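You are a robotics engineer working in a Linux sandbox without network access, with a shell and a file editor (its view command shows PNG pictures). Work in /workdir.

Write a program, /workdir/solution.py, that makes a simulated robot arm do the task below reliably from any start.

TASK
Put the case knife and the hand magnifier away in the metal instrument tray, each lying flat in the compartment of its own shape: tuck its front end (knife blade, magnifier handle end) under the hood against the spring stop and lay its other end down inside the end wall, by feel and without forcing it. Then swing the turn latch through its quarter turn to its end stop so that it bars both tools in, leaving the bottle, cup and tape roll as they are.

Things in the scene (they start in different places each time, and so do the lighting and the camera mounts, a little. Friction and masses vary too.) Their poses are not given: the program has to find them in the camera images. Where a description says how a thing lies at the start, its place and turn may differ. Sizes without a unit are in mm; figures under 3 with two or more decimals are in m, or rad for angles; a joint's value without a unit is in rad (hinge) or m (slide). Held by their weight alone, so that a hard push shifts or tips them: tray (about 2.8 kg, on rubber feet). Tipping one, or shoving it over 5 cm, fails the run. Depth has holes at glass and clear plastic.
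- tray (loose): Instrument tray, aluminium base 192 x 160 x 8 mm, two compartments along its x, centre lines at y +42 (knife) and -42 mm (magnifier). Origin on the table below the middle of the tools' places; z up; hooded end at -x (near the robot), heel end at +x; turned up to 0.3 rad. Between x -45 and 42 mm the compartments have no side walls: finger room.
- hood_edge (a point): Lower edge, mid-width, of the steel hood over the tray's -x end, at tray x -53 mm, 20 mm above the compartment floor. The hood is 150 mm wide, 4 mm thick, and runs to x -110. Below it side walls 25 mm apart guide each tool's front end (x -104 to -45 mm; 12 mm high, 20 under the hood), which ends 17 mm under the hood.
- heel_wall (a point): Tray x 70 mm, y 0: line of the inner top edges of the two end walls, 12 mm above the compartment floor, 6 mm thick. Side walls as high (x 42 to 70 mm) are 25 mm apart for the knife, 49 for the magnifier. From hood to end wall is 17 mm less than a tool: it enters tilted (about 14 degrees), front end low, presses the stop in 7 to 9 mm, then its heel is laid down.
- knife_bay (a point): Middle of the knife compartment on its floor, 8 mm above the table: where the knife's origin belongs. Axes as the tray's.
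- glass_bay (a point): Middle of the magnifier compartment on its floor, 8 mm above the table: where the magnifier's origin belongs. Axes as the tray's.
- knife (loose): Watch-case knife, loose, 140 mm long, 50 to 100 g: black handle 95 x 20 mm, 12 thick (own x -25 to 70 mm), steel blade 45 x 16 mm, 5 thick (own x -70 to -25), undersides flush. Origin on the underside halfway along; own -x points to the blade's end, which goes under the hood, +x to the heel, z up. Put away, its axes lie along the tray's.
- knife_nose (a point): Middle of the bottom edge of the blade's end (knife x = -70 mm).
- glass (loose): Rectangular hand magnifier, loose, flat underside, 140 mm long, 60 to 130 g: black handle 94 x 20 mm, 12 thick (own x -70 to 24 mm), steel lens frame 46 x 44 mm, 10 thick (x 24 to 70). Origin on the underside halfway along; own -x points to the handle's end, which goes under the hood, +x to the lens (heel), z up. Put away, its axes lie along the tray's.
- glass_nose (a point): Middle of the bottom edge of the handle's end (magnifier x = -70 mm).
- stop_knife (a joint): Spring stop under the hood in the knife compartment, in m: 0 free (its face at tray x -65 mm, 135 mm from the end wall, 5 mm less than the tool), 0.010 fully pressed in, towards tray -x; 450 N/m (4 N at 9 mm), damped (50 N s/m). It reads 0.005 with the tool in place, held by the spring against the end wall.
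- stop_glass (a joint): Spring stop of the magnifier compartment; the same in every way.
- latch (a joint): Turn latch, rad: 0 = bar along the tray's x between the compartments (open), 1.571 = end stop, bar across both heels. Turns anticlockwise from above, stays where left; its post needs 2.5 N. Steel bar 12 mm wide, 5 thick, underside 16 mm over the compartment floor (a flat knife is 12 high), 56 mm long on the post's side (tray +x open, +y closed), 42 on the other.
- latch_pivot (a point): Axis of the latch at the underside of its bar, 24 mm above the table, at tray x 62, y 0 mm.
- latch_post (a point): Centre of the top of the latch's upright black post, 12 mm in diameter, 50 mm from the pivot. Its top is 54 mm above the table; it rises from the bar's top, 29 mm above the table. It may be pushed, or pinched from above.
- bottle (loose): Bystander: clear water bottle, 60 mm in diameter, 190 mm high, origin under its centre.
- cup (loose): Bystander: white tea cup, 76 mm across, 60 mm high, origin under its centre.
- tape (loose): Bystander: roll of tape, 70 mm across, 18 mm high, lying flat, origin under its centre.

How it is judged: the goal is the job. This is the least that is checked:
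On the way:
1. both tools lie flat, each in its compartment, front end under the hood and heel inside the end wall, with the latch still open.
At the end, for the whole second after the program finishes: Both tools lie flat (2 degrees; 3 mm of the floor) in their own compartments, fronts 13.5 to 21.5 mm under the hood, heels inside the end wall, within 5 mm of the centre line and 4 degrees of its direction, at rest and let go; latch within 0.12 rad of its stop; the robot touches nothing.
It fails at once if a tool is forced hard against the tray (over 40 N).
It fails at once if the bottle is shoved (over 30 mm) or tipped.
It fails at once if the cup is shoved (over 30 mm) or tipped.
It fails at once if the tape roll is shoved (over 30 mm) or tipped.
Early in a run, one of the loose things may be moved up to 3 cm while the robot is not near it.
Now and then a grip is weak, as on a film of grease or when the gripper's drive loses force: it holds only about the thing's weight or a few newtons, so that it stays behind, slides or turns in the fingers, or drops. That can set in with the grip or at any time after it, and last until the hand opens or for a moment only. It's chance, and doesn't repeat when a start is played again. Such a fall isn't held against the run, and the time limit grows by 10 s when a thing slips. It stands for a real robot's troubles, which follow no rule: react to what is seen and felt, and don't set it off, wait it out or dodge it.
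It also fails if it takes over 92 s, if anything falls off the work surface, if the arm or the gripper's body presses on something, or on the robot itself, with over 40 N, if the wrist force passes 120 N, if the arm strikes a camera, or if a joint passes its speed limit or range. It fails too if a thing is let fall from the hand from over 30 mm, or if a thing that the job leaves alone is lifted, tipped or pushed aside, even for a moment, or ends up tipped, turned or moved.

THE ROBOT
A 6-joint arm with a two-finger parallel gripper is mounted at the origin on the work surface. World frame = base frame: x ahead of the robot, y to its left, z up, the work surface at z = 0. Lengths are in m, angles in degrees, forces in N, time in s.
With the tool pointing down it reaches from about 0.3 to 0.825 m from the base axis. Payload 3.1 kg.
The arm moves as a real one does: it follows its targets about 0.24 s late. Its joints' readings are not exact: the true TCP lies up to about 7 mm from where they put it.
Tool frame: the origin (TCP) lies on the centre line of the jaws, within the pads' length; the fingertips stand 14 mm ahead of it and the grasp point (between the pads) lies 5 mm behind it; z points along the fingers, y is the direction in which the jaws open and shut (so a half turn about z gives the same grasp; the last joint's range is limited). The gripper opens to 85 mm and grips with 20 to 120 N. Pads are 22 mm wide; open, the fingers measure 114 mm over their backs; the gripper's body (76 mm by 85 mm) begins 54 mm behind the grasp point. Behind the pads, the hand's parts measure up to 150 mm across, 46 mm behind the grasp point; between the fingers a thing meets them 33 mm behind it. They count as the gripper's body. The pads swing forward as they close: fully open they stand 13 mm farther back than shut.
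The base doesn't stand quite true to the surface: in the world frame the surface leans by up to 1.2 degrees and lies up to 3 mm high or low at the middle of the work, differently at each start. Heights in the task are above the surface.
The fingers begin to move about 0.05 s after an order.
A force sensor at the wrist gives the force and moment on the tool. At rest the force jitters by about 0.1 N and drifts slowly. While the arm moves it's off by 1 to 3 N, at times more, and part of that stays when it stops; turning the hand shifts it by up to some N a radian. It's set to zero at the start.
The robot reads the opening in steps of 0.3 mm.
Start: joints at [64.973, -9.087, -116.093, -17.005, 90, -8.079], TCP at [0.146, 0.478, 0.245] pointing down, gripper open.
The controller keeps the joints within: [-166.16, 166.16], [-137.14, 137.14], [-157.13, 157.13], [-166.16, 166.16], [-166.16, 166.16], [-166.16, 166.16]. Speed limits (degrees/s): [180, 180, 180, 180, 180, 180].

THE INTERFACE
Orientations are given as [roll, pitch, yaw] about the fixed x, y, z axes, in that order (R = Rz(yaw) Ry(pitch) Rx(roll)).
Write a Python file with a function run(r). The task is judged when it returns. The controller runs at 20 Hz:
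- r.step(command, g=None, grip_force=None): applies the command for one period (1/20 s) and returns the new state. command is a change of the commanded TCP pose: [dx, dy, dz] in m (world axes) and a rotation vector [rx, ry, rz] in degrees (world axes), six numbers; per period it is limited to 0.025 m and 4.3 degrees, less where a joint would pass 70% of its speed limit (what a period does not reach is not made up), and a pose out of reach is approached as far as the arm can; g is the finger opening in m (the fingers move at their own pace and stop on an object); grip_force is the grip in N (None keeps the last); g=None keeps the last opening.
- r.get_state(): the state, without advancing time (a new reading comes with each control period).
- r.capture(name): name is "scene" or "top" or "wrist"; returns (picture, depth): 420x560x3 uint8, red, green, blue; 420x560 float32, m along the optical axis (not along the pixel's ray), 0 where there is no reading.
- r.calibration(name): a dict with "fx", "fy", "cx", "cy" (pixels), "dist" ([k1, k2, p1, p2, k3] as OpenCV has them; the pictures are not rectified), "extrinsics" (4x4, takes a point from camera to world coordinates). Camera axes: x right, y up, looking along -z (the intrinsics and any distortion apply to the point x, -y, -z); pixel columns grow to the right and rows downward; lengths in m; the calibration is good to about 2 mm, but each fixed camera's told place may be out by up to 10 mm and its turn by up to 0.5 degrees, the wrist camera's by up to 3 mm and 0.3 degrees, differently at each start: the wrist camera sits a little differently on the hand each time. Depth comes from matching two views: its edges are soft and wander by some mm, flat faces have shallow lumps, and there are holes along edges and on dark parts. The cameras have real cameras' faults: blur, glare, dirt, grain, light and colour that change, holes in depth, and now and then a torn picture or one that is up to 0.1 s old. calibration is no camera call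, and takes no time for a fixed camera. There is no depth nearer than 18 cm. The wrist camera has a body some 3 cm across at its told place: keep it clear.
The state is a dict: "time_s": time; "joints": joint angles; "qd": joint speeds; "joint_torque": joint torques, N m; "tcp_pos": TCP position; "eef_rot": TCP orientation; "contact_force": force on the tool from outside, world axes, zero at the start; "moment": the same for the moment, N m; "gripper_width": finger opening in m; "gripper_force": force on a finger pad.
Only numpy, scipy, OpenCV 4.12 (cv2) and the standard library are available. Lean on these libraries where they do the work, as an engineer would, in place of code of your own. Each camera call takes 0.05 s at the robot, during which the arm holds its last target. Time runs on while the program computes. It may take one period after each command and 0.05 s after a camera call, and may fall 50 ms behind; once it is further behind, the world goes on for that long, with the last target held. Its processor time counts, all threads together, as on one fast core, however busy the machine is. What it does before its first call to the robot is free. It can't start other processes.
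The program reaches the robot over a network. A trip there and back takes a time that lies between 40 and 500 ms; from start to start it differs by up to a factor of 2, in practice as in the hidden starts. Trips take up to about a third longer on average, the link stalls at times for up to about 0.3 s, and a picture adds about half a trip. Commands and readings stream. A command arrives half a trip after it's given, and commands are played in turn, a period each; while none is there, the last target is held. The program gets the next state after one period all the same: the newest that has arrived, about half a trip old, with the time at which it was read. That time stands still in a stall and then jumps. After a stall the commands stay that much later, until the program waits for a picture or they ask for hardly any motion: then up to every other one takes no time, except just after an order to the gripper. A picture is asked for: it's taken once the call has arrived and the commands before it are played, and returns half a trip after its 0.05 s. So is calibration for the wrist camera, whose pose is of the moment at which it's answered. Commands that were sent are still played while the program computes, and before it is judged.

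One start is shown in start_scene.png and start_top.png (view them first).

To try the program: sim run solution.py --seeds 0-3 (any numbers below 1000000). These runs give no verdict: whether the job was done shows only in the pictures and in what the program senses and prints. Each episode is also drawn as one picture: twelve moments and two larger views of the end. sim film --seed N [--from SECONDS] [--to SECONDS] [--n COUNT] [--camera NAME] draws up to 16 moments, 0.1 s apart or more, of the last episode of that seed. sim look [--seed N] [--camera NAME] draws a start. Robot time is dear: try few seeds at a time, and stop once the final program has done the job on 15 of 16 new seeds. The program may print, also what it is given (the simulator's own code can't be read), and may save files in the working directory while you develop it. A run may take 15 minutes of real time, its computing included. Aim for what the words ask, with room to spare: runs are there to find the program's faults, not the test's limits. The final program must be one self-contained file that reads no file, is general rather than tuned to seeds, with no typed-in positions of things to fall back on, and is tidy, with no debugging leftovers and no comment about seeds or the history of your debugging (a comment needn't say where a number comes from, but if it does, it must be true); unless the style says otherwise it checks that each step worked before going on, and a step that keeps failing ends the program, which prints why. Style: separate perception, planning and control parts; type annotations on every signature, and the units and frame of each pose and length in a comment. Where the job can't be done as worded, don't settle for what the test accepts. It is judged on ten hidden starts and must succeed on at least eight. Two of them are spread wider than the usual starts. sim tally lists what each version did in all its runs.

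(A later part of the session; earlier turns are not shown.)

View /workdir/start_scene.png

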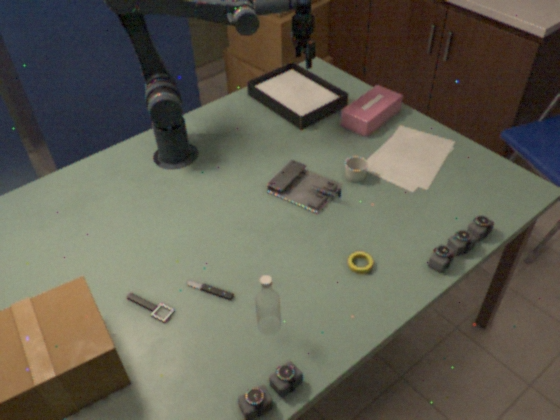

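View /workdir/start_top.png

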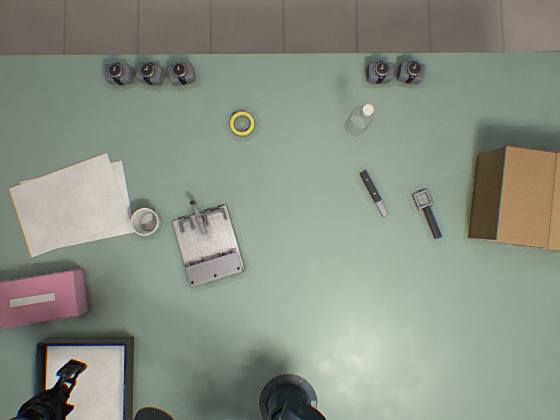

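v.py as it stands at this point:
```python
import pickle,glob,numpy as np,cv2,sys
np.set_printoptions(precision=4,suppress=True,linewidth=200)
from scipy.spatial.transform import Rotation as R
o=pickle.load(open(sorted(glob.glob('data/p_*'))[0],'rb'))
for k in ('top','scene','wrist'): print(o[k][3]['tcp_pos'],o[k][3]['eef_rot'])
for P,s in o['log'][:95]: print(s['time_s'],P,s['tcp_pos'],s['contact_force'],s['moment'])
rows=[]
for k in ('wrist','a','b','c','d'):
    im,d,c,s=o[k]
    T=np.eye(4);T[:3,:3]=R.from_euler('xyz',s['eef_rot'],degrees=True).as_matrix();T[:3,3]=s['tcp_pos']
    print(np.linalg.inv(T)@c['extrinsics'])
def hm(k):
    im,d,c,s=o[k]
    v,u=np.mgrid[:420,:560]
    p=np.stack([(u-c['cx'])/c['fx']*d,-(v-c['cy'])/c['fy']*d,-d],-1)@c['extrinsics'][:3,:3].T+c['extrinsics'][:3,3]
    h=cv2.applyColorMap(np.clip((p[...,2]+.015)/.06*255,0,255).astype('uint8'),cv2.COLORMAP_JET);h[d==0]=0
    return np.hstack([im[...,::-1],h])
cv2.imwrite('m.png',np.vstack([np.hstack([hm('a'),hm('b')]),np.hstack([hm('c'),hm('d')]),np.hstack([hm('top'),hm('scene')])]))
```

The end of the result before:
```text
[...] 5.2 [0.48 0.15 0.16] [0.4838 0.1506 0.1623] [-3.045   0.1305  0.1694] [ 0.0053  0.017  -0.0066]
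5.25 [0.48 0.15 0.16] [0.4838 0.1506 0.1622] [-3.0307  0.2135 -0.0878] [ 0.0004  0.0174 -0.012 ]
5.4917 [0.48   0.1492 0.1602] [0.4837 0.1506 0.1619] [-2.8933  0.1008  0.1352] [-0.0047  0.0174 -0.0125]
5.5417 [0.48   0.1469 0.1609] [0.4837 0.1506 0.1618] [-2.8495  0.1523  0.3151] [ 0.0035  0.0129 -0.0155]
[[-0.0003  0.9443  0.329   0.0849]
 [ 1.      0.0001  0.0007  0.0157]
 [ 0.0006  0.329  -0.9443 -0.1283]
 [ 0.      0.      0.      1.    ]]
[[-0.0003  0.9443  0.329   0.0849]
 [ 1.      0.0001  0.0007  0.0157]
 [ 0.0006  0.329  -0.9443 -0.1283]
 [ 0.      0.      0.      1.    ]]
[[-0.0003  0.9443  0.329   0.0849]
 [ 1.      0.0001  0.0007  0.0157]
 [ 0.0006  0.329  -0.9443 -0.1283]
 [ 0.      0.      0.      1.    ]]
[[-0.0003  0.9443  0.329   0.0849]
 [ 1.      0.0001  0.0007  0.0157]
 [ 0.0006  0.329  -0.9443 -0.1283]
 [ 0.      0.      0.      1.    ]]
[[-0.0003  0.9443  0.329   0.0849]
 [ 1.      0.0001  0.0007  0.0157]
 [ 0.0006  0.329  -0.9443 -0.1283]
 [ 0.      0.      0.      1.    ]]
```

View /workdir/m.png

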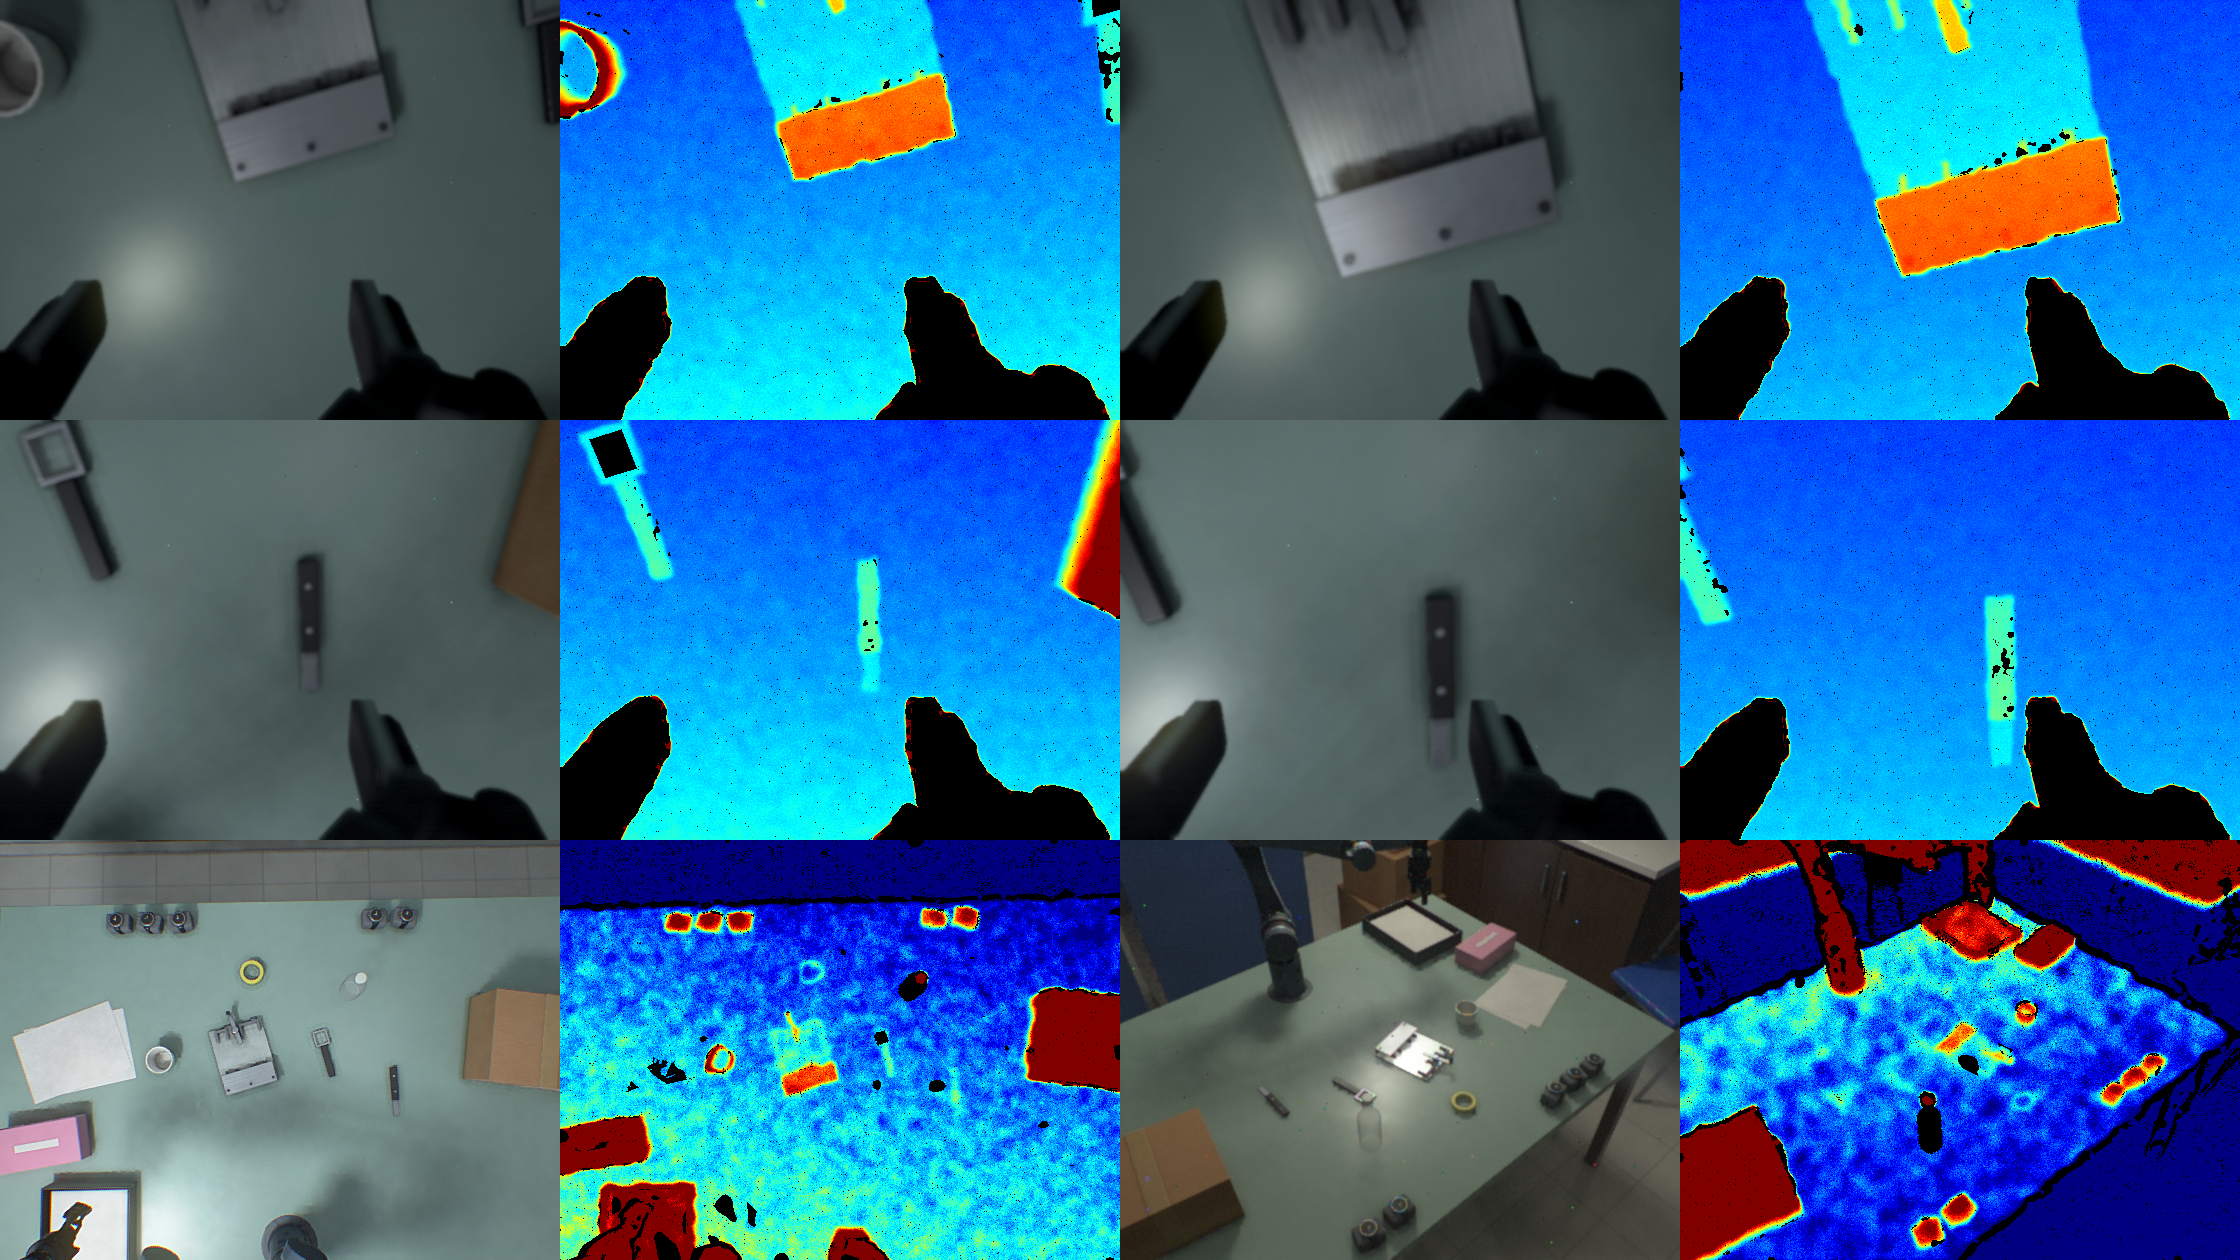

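```bash
cd /workdir; cat > probe0.py <<'E'
import numpy as np, pickle, glob
def run(r):
    out={}
    for n in ("top","scene","wrist"):
        t=r.get_state()['time_s']
        im,d=r.capture(n); c=r.calibration(n); out[n]=(im,d,c,r.get_state())
    print(r.get_state()['time_s'], r.get_state()['tcp_pos'])
    import time
    pickle.dump(out,open('/workdir/data/s_%d.pkl'%(time.time_ns()//1000),'wb'))
E
sim run probe0.py --seeds 0-13 | grep -v -e peaks -e drawn -e printed; cat > v.py <<'E'
import pickle,glob,numpy as np,cv2,sys
np.set_printoptions(precision=4,suppress=True,linewidth=200)
from scipy.spatial.transform import Rotation as R
ims=[]
for f in sorted(glob.glob('data/s_*')):
    o=pickle.load(open(f,'rb'))
    im,d,c,s=o['wrist']
    T=np.eye(4);T[:3,:3]=R.from_euler('xyz',s['eef_rot'],degrees=True).as_matrix();T[:3,3]=s['tcp_pos']
    X=np.linalg.inv(T)@c['extrinsics'];print(X[:3,3],X[:3,2],X[:3,0],c['fx'],c['cx'],c['cy'],c['dist'],o['top'][2]['dist'])
    ims.append(im[...,::-1])
cv2.imwrite('m.png',np.vstack([np.hstack(ims[i:i+4]) for i in (0,4,8)]))
E
python3 v.py
```

View /workdir/m.png

```text
seed 0: ran (1.77 s)
    0.45 [0.14328058 0.47517139 0.24011031]
seed 1: ran (1.91 s, 0.17 s of it while the program computed)
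    0.5833 [0.14212316 0.47776915 0.24373688]
seed 2: ran (1.82 s, 0.11 s of it while the program computed)
    0.4917 [0.14386694 0.47497976 0.24011146]
seed 3: ran (1.8 s, 0.12 s of it while the program computed)
    0.4833 [0.14685747 0.47390628 0.24011403]
seed 4: ran (1.68 s)
    0.3667 [0.14210062 0.47549624 0.24009053]
seed 5: ran (1.75 s)
    0.425 [0.14313311 0.47522215 0.24011392]
seed 6: ran (1.82 s, 0.08 s of it while the program computed)
    0.4917 [0.14217125 0.4777783  0.2410444 ]
seed 7: ran (1.72 s)
    0.3917 [0.14559832 0.47660732 0.24367364]
seed 8: ran (1.77 s, 0.1 s of it while the program computed)
    0.4583 [0.14261602 0.47537123 0.24013115]
seed 9: ran (1.71 s)
    0.3833 [0.141775   0.4756253  0.24012369]
seed 10: ran (1.7 s)
    0.3833 [0.14121216 0.47581938 0.24011832]
seed 11: ran (1.68 s)
    0.3667 [0.14622028 0.4742455  0.23748214]
seed 12: ran (1.68 s)
    0.3667 [0.14659246 0.47403829 0.24013176]
seed 13: ran (1.68 s)
    0.3667 [0.14180531 0.4756273  0.24011495]
14 run
[ 0.0849  0.0157 -0.1283] [ 0.329   0.0007 -0.9443] [-0.0003  1.      0.0006] 431.69875 276.805 189.98749999999998 [0. 0. 0. 0. 0.] [0. 0. 0. 0. 0.]
[ 0.0849  0.0157 -0.1283] [ 0.329   0.0007 -0.9443] [-0.0003  1.      0.0006] 431.69875 276.805 189.98749999999998 [0. 0. 0. 0. 0.] [0. 0. 0. 0. 0.]
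[ 0.0849  0.0157 -0.1283] [ 0.329   0.0007 -0.9443] [-0.0003  1.      0.0006] 431.69875 276.805 189.98749999999998 [0. 0. 0. 0. 0.] [0. 0. 0. 0. 0.]
[ 0.0849  0.0157 -0.1283] [ 0.329   0.0007 -0.9443] [-0.0004  1.      0.0006] 431.69875 276.805 189.98749999999998 [0. 0. 0. 0. 0.] [0. 0. 0. 0. 0.]
[ 0.0849  0.0157 -0.1283] [ 0.329   0.0007 -0.9443] [-0.0003  1.      0.0006] 431.69875 276.805 189.98749999999998 [0. 0. 0. 0. 0.] [0. 0. 0. 0. 0.]
[ 0.0849  0.0157 -0.1283] [ 0.329   0.0007 -0.9443] [-0.0003  1.      0.0006] 431.69875 276.805 189.98749999999998 [0. 0. 0. 0. 0.] [0. 0. 0. 0. 0.]
[ 0.0849  0.0157 -0.1283] [ 0.329   0.0007 -0.9443] [-0.0003  1.      0.0006] 431.69875 276.805 189.98749999999998 [0. 0. 0. 0. 0.] [0. 0. 0. 0. 0.]
[ 0.0849  0.0157 -0.1283] [ 0.329   0.0007 -0.9443] [-0.0003  1.      0.0006] 431.69875 276.805 189.98749999999998 [0. 0. 0. 0. 0.] [0. 0. 0. 0. 0.]
[ 0.0849  0.0157 -0.1283] [ 0.329   0.0007 -0.9443] [-0.0003  1.      0.0006] 431.69875 276.805 189.98749999999998 [0. 0. 0. 0. 0.] [0. 0. 0. 0. 0.]
[ 0.0849  0.0157 -0.1283] [ 0.329   0.0007 -0.9443] [-0.0003  1.      0.0006] 431.69875 276.805 189.98749999999998 [0. 0. 0. 0. 0.] [0. 0. 0. 0. 0.]
[ 0.0849  0.0157 -0.1283] [ 0.329   0.0007 -0.9443] [-0.0003  1.      0.0006] 431.69875 276.805 189.98749999999998 [0. 0. 0. 0. 0.] [0. 0. 0. 0. 0.]
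[ 0.0849  0.0157 -0.1284] [ 0.3287  0.0006 -0.9444] [-0.0003  1.      0.0006] 431.69875 276.805 189.98749999999998 [0. 0. 0. 0. 0.] [0. 0. 0. 0. 0.]
[ 0.0849  0.0157 -0.1283] [ 0.329   0.0007 -0.9443] [-0.0003  1.      0.0006] 431.69875 276.805 189.98749999999998 [0. 0. 0. 0. 0.] [0. 0. 0. 0. 0.]
[ 0.0849  0.0157 -0.1283] [ 0.329   0.0007 -0.9443] [-0.0003  1.      0.0006] 431.69875 276.805 189.98749999999998 [0. 0. 0. 0. 0.] [0. 0. 0. 0. 0.]
```

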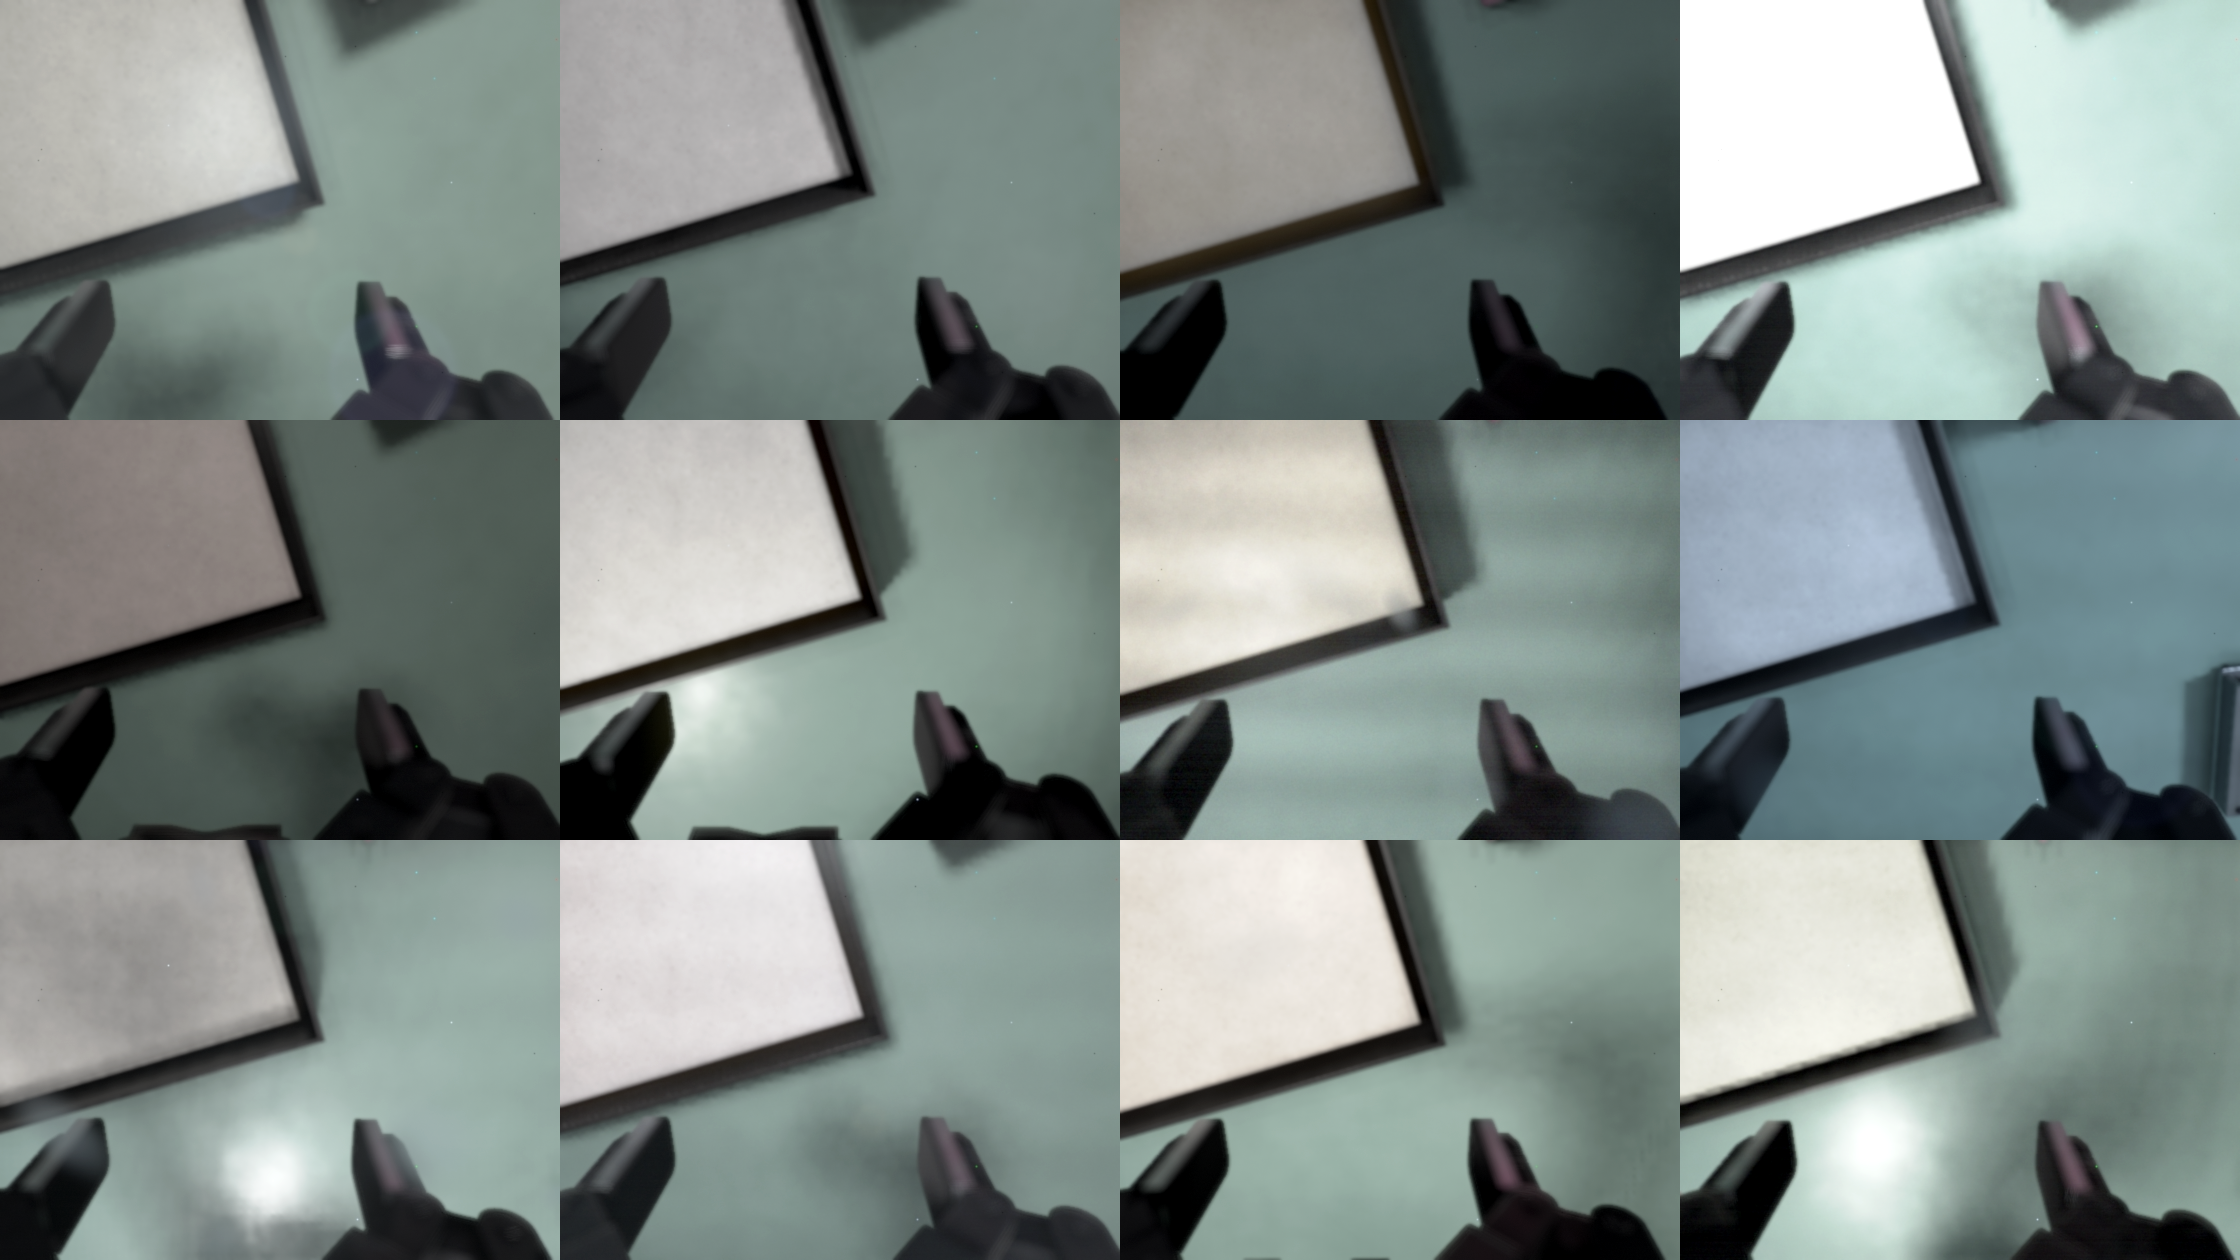

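```bash
cd /workdir; cat > per.py <<'E'
from __future__ import annotations
from dataclasses import dataclass
import cv2, numpy as np
from scipy import ndimage
from scipy.optimize import least_squares
from scipy.spatial.transform import Rotation
cv2.setNumThreads(1)
MM=1e-3
def pose(x=0.,y=0.,z=0.,yaw=0.,pitch=0.,roll=0.):
    T=np.eye(4);T[:3,:3]=Rotation.from_euler('xyz',[roll,pitch,yaw],degrees=True).as_matrix();T[:3,3]=x,y,z;return T
def apply(T,p): return p@T[:3,:3].T+T[:3,3]
inv=np.linalg.inv
class View:
    def __init__(s,im,d,c,T=None):
        s.im=im;s.d=d;s.c=c;s.T=np.array(c['extrinsics']) if T is None else T
        s.grey=cv2.cvtColor(im,cv2.COLOR_RGB2GRAY).astype(np.float32)
        v,u=np.mgrid[:d.shape[0],:d.shape[1]].astype(np.float32)
        s.pts=np.stack([(u-c['cx'])/c['fx']*d,-(v-c['cy'])/c['fy']*d,-d],-1).astype(np.float32)
    def project(s,p):
        q=apply(inv(s.T),p);c=s.c
        return np.stack([c['cx']+c['fx']*q[...,0]/-q[...,2],c['cy']-c['fy']*q[...,1]/-q[...,2]],-1).astype(np.float32)
    def sample(s,img,p):
        uv=s.project(p)
        return cv2.remap(img,uv,None,cv2.INTER_LINEAR,borderMode=cv2.BORDER_CONSTANT,borderValue=np.nan)
    def heights(s,F):
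        M=inv(F)@s.T
        h=(s.pts@M[2,:3].astype(np.float32)+np.float32(M[2,3]));h[s.d<=0]=np.nan;return h
def table(v):
    p=apply(v.T,v.pts[::5,::5][v.d[::5,::5]>0]);p=p[(abs(p[:,2])<.04)&(p[:,0]>.2)&(p[:,0]<.88)&(abs(p[:,1])<.55)]
    A=np.c_[p[:,:2],np.ones(len(p))];k=np.array([0,0,np.percentile(p[:,2],35)])
    for t in (.02,.01,.006,.004,.003,.003):
        m=abs(A@k-p[:,2])<t;k=np.linalg.lstsq(A[m],p[m,2],rcond=None)[0]
    return pose(z=k[2],pitch=-np.degrees(np.arctan(k[0])),roll=np.degrees(np.arctan(k[1])))
def ortho(v,img,F,x0,x1,y0,y1,z,cell):
    X,Y=np.meshgrid(np.arange(x0,x1,cell),np.arange(y0,y1,cell))
    return v.sample(img,apply(F,np.stack([X,Y,np.full_like(X,z)],-1)))
E
cat > v.py <<'E'
from per import *
import pickle,glob
ims=[]
for f in sorted(glob.glob('data/s_*'))[:12]:
    o=pickle.load(open(f,'rb'))
    v=View(*o['top'][:3]);F=table(v);h=v.heights(F)
    print(Rotation.from_matrix(F[:3,:3]).as_euler('xyz',degrees=True).round(2),F[2,3].round(4))
    H=ortho(v,h,F,.25,.85,-.55,.45,.012,.002).T[::-1,::-1];G=ortho(v,v.grey,F,.25,.85,-.55,.45,.012,.002).T[::-1,::-1]
    c=cv2.applyColorMap(np.clip((np.nan_to_num(H)+.01)/.05*255,0,255).astype('uint8'),cv2.COLORMAP_JET);c[np.isnan(H)]=0
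    ims.append(np.vstack([c,cv2.cvtColor(np.nan_to_num(G).astype('uint8'),cv2.COLOR_GRAY2BGR)]))
cv2.imwrite('m.png',np.vstack([np.hstack(ims[i:i+4]) for i in (0,4,8)]))
E
python3 v.py
```

View /workdir/m.png

```text
[ 0.91 -0.53 -0.  ] -0.0045
[ 0.05 -1.    0.  ] -0.0028
[ 0.39  1.12 -0.  ] 0.0108
[0.76 0.12 0.  ] 0.0158
[ 1.07  0.11 -0.  ] -0.0001
[-0.19  0.89  0.  ] 0.0017
[-0.17  0.77  0.  ] 0.0117
[ 0.92 -0.95  0.  ] -0.0102
[-0.1   0.43 -0.  ] 0.0119
[-0.45  0.62  0.  ] 0.0055
[0.84 0.88 0.  ] 0.0052
[-0.42 -0.12  0.  ] 0.0003
```

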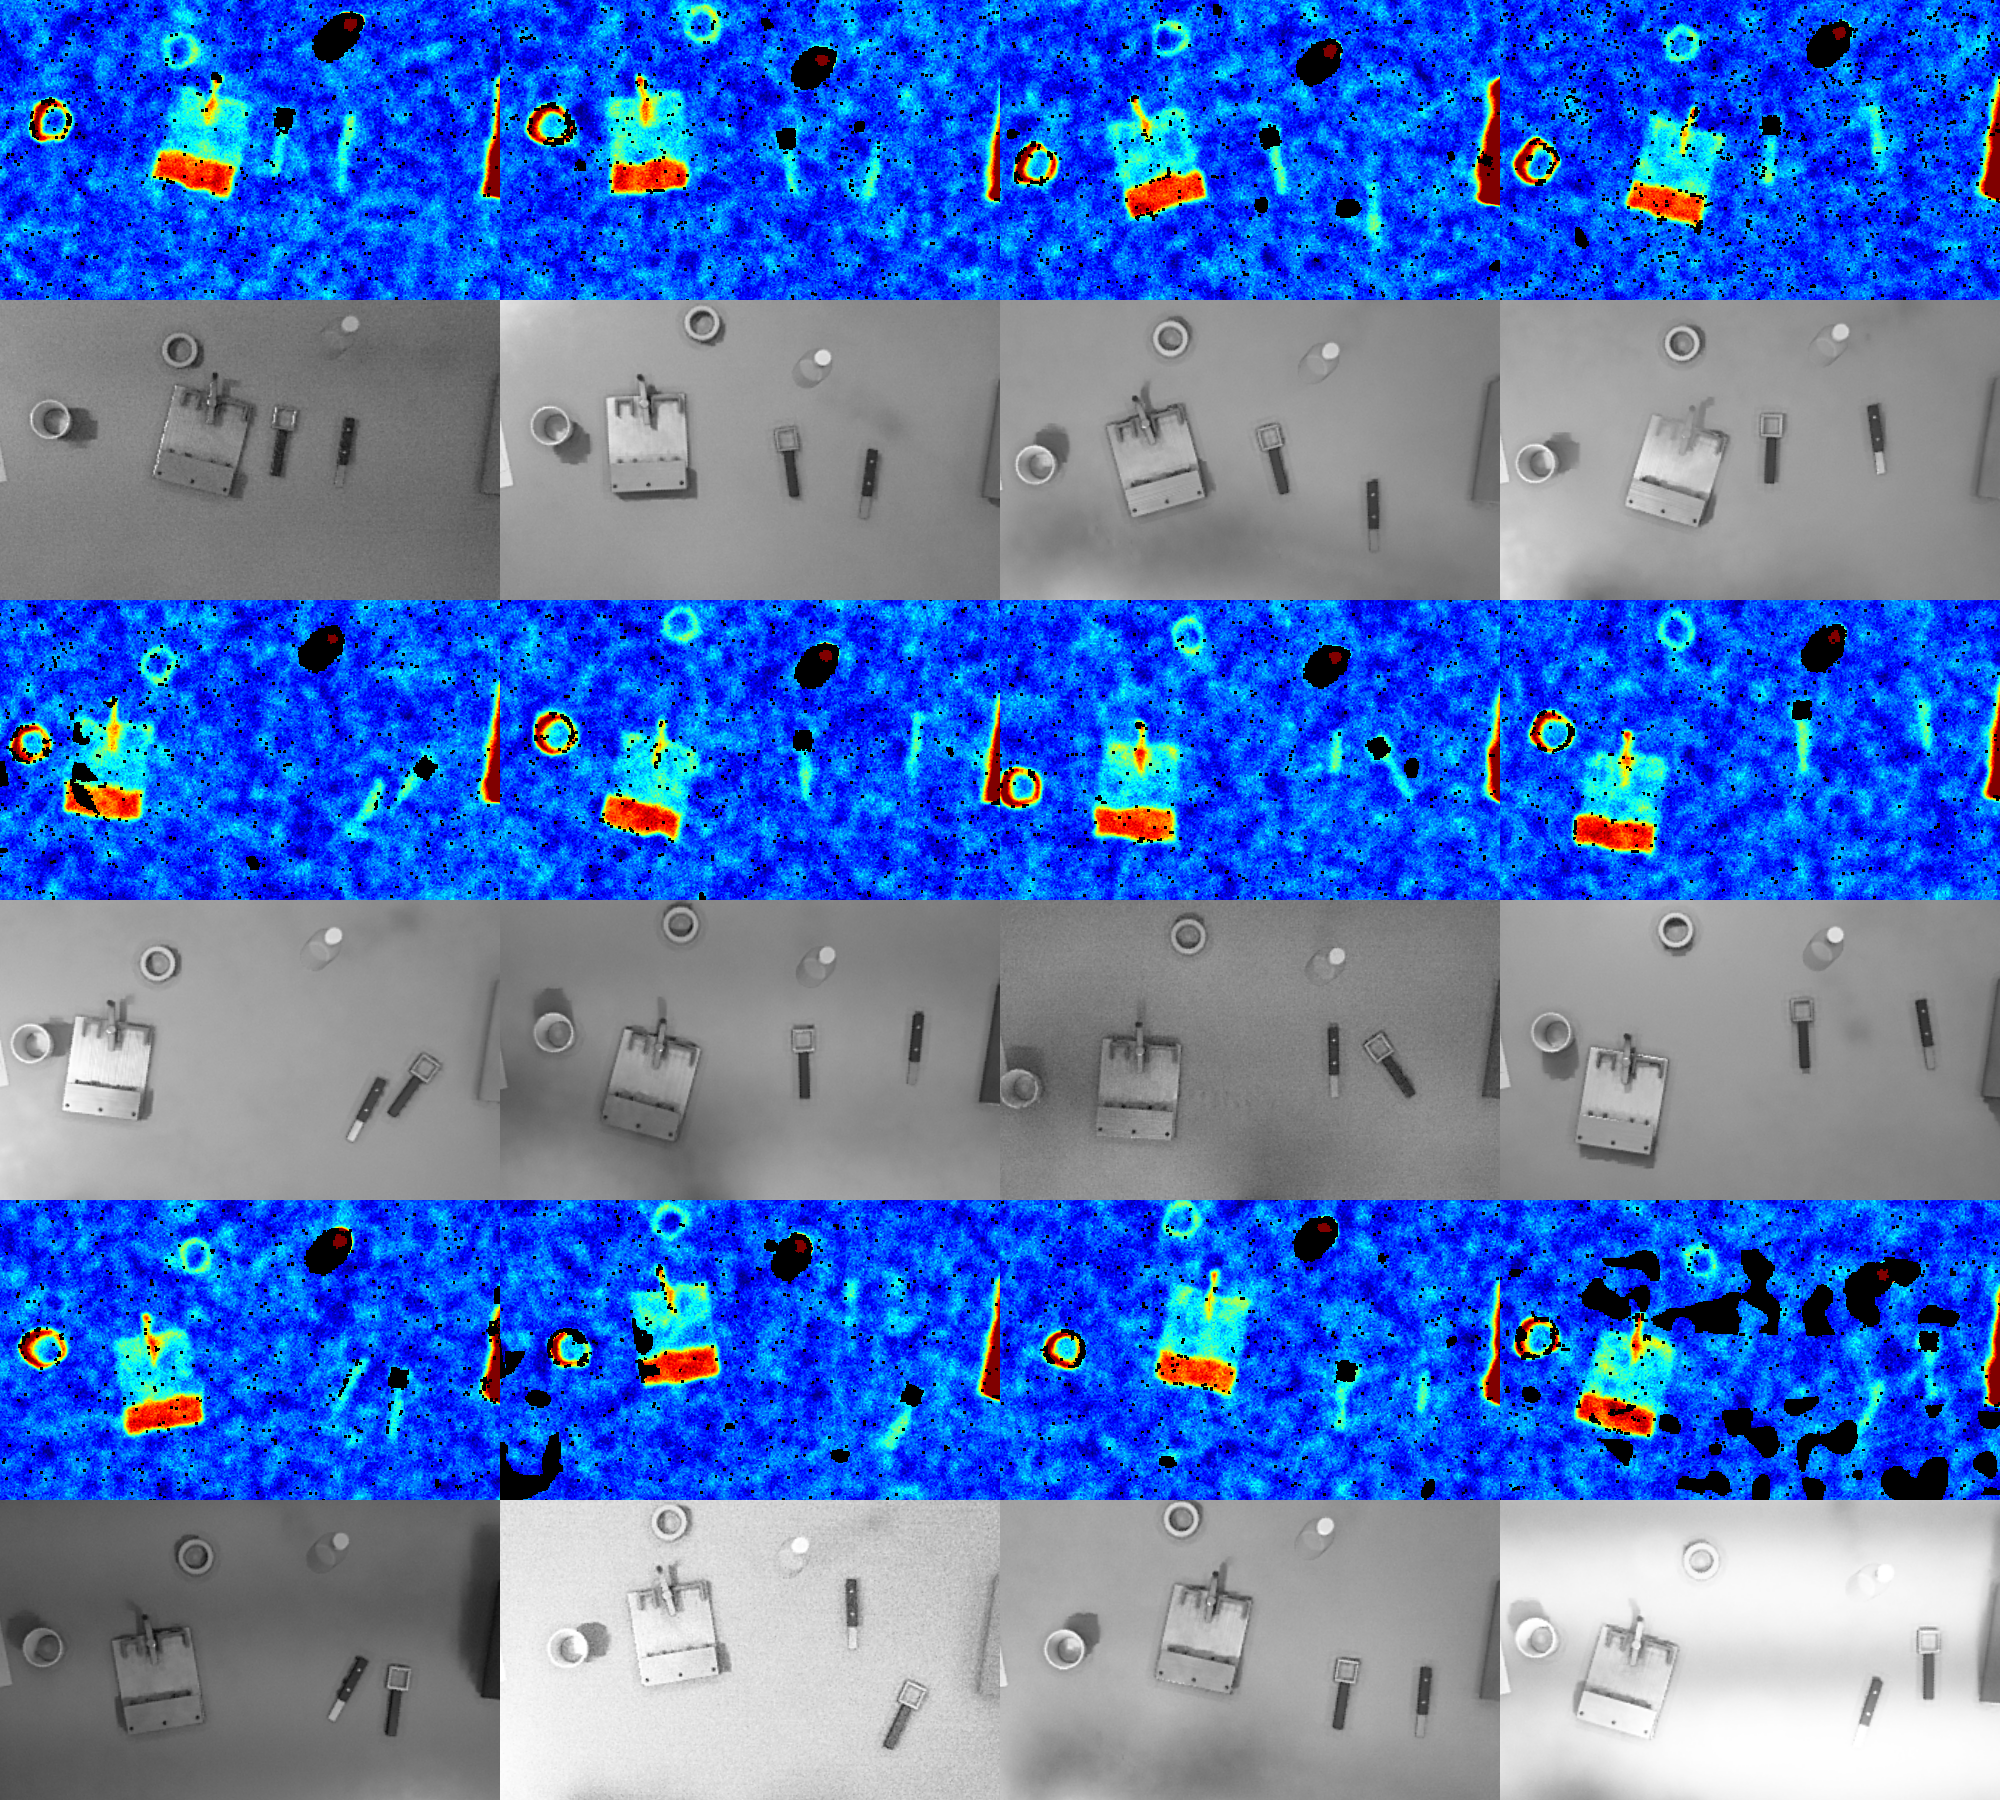

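```bash
cd /workdir; cat >> per.py <<'E'

def grid(F,xs,ys,z):
    X,Y=np.meshgrid(xs,ys); return apply(F,np.stack([X,Y,np.full_like(X,z)],-1))
def tray_height(x,y):
    ay=abs(y);h=np.zeros_like(x)
    h[(x>-.11)&(x<.082)&(ay<.08)]=.008
    h[(x>.042)&(x<.076)&(ay<.07)]=.012
    h[(x>.02)&(x<.118)&(ay<.006)]=.029
    h[(x>-.11)&(x<-.053)&(ay<.075)]=.032
    return h
def find_tray(v,F,box,yaws,cell=.004):
    xs=np.arange(box[0]-.15,box[1]+.15,cell);ys=np.arange(box[2]-.15,box[3]+.15,cell)
    H=v.sample(v.heights(F),grid(F,xs,ys,.025));w=np.isfinite(H).astype(np.float32);H=np.clip(np.nan_to_num(H),-.01,.08)
    n=int(.15/cell);u=np.arange(-n,n+1)*cell;X,Y=np.meshgrid(u,u);best=(-1,)
    for yaw in yaws:
        c,s=np.cos(np.radians(yaw)),np.sin(np.radians(yaw));x,y=c*X+s*Y,c*Y-s*X
        t=tray_height(x,y).astype(np.float32);m=((x>-.13)&(x<.1)&(abs(y)<.1)).astype(np.float32)
        cc=lambda a,b:cv2.matchTemplate(a,b,cv2.TM_CCORR)
        ht=cc(H,t*m);tt=cc(w,t*t*m);hh=cc(H*H,m)
        sc=2*ht/(tt+hh+.15*(t*t).sum())
        _,val,_,(i,j)=cv2.minMaxLoc(sc)
        if val>best[0]:best=(val,xs[i+n],ys[j+n],yaw)
    return best
def bars(v,F,box,z=.012,cell=.002,k=5):
    cx,cy=(box[0]+box[1])/2,(box[2]+box[3])/2;rad=np.hypot(box[1]-cx,box[3]-cy)+.05
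    u=np.arange(-rad,rad,cell);n=len(u)
    L=v.sample(np.log(v.grey+12),grid(F,cx+u,cy+u,z));L=np.nan_to_num(L,nan=0)
    best=np.zeros_like(L);ang=np.zeros_like(L)
    for a in range(-90,90,6):
        M=cv2.getRotationMatrix2D((n/2,n/2),a,1);Rr=cv2.warpAffine(L,M,(n,n))
        S=cv2.blur(Rr,(9,5));o=9
        ridge=np.minimum(np.roll(S,o,0),np.roll(S,-o,0))-S
        ridge=cv2.blur(np.sqrt(np.clip(ridge,0,None)),(47,3))**2
        B=cv2.warpAffine(ridge,M,(n,n),flags=cv2.WARP_INVERSE_MAP|cv2.INTER_LINEAR)
        m=B>best;best[m]=B[m];ang[m]=a
    X,Y=np.meshgrid(cx+u,cy+u);best[(X<box[0])|(X>box[1])|(Y<box[2])|(Y>box[3])]=0
    out=[]
    for _ in range(k):
        _,val,_,(i,j)=cv2.minMaxLoc(best);a=ang[j,i];out.append((val,X[j,i],Y[j,i],a))
        c,s=np.cos(np.radians(a)),np.sin(np.radians(a));dx,dy=X-X[j,i],Y-Y[j,i]
        best[(abs(c*dx+s*dy)<.08)&(abs(c*dy-s*dx)<.02)]=0
    return out
def bottle(v,F):
    h=v.heights(F);p=apply(inv(F)@v.T,v.pts);m=(h>.15)&(h<.22)&(p[...,0]>.3)&(p[...,0]<.95)&(abs(p[...,1])<.45)
    return np.median(p[m],0),m.sum()
E
cat > v.py <<'E'
from per import *
import pickle,glob,time
np.set_printoptions(precision=3,suppress=True,linewidth=200)
for f in sorted(glob.glob('data/s_*')):
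    o=pickle.load(open(f,'rb'))
    v=View(*o['top'][:3]);F=table(v);t=time.time()
    a=find_tray(v,F,(.3,.8,-.4,.45),range(-30,31,6));t1=time.time()
    b=bars(v,F,(.28,.8,-.5,.45));t2=time.time()
    print(np.array(a),round(t1-t,2),round(t2-t1,2),bottle(v,F));print('   ',*np.array(b[:4]))
E
python3 v.py
```

```text
[  0.874   0.582   0.042 -12.   ] 0.08 2.14 (array([ 0.76 , -0.209,  0.185]), np.int64(89))
    [  0.649   0.54   -0.111 -12.   ] [ 0.602  0.568 -0.247 -6.   ] [  0.323   0.568  -0.043 -12.   ] [  0.305   0.642   0.005 -18.   ]
[0.879 0.578 0.154 6.   ] 0.04 1.03 (array([ 0.699, -0.164,  0.188]), np.int64(78))
    [ 0.649  0.498 -0.137  6.   ] [  0.643   0.46    0.141 -90.   ] [ 0.59   0.504 -0.293 -6.   ] [0.504 0.632 0.145 6.   ]
[ 0.877  0.538  0.142 18.   ] 0.04 0.45 (array([ 0.71 , -0.177,  0.185]), np.int64(83))
    [ 0.537  0.44  -0.299  0.   ] [ 0.52   0.502 -0.111 12.   ] [  0.473   0.496   0.117 -72.   ] [ 0.336  0.496  0.041 12.   ]
[  0.872   0.522   0.094 -18.   ] 0.05 0.69 (array([ 0.744, -0.194,  0.186]), np.int64(82))
    [ 0.531  0.528 -0.095  0.   ] [ 0.421  0.592 -0.305  6.   ] [ 0.39   0.478  0.121 72.   ] [  0.325   0.434   0.033 -24.   ]
[ 0.858  0.526  0.23  -6.   ] 0.08 0.73 (array([ 0.732, -0.178,  0.187]), np.int64(53))
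    [  0.519   0.454  -0.359 -36.   ] [  0.461   0.45   -0.295 -30.   ] [ 0.444  0.478  0.247 84.   ] [  0.316   0.452   0.157 -12.   ]
[  0.871   0.494   0.146 -12.   ] 0.08 0.72 (array([ 0.702, -0.172,  0.186]), np.int64(77))
    [ 0.69   0.574 -0.383 -6.   ] [ 0.669  0.498 -0.159  0.   ] [ 0.319  0.442  0.149 78.   ] [ 0.312  0.568  0.107 72.   ]
[ 0.877  0.482  0.17  -6.   ] 0.07 0.47 (array([ 0.704, -0.188,  0.189]), np.int64(68))
    [ 0.556  0.548 -0.217  0.   ] [ 0.555  0.496 -0.349 36.   ] [  0.512   0.436   0.165 -90.   ] [ 0.25   0.564  0.141 84.   ]
[ 0.878  0.462  0.206 -6.   ] 0.04 1.23 (array([ 0.735, -0.186,  0.185]), np.int64(68))
    [ 0.699  0.554 -0.159  0.   ] [ 0.62   0.602 -0.399 12.   ] [ 0.409  0.338  0.215 84.   ] [ 0.389  0.51   0.187 -6.   ]
[ 0.877  0.502  0.134 12.   ] 0.05 0.5 (array([ 0.731, -0.192,  0.186]), np.int64(87))
    [ 0.59   0.426 -0.335 -6.   ] [  0.558   0.494  -0.255 -30.   ] [  0.476   0.456   0.111 -78.   ] [  0.293   0.586   0.131 -84.   ]
[ 0.863  0.598  0.102 12.   ] 0.04 0.51 (array([ 0.722, -0.125,  0.184]), np.int64(72))
    [ 0.484  0.644 -0.257  0.   ] [  0.381   0.394  -0.345 -24.   ] [0.346 0.67  0.099 6.   ] [ 0.308  0.556  0.011 12.   ]
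[  0.871   0.586   0.042 -12.   ] 0.04 0.51 (array([ 0.755, -0.169,  0.187]), np.int64(65))
    [ 0.541  0.434 -0.233 -6.   ] [ 0.514  0.464 -0.399 -6.   ] [ 0.445  0.54   0.061 78.   ] [ 0.304  0.664  0.013 -6.   ]
[  0.866   0.498   0.19  -18.   ] 0.05 0.57 (array([ 0.67 , -0.27 ,  0.185]), np.int64(67))
    [ 0.491  0.496 -0.407  0.   ] [ 0.425  0.45   0.197 72.   ] [  0.42    0.448  -0.293 -18.   ] [  0.181   0.472   0.285 -18.   ]
[  0.874   0.578   0.15  -12.   ] 0.05 0.59 (array([ 0.749, -0.215,  0.184]), np.int64(73))
    [ 0.609  0.582 -0.145 12.   ] [  0.498   0.474  -0.289 -24.   ] [ 0.482  0.462  0.165 78.   ] [  0.238   0.532   0.247 -18.   ]
[ 0.87   0.514  0.138 -6.   ] 0.07 0.92 (array([ 0.768, -0.196,  0.188]), np.int64(68))
    [ 0.483  0.454 -0.135 18.   ] [  0.461   0.626  -0.305 -18.   ] [ 0.38   0.574  0.117 -6.   ] [  0.362   0.434   0.067 -12.   ]
```

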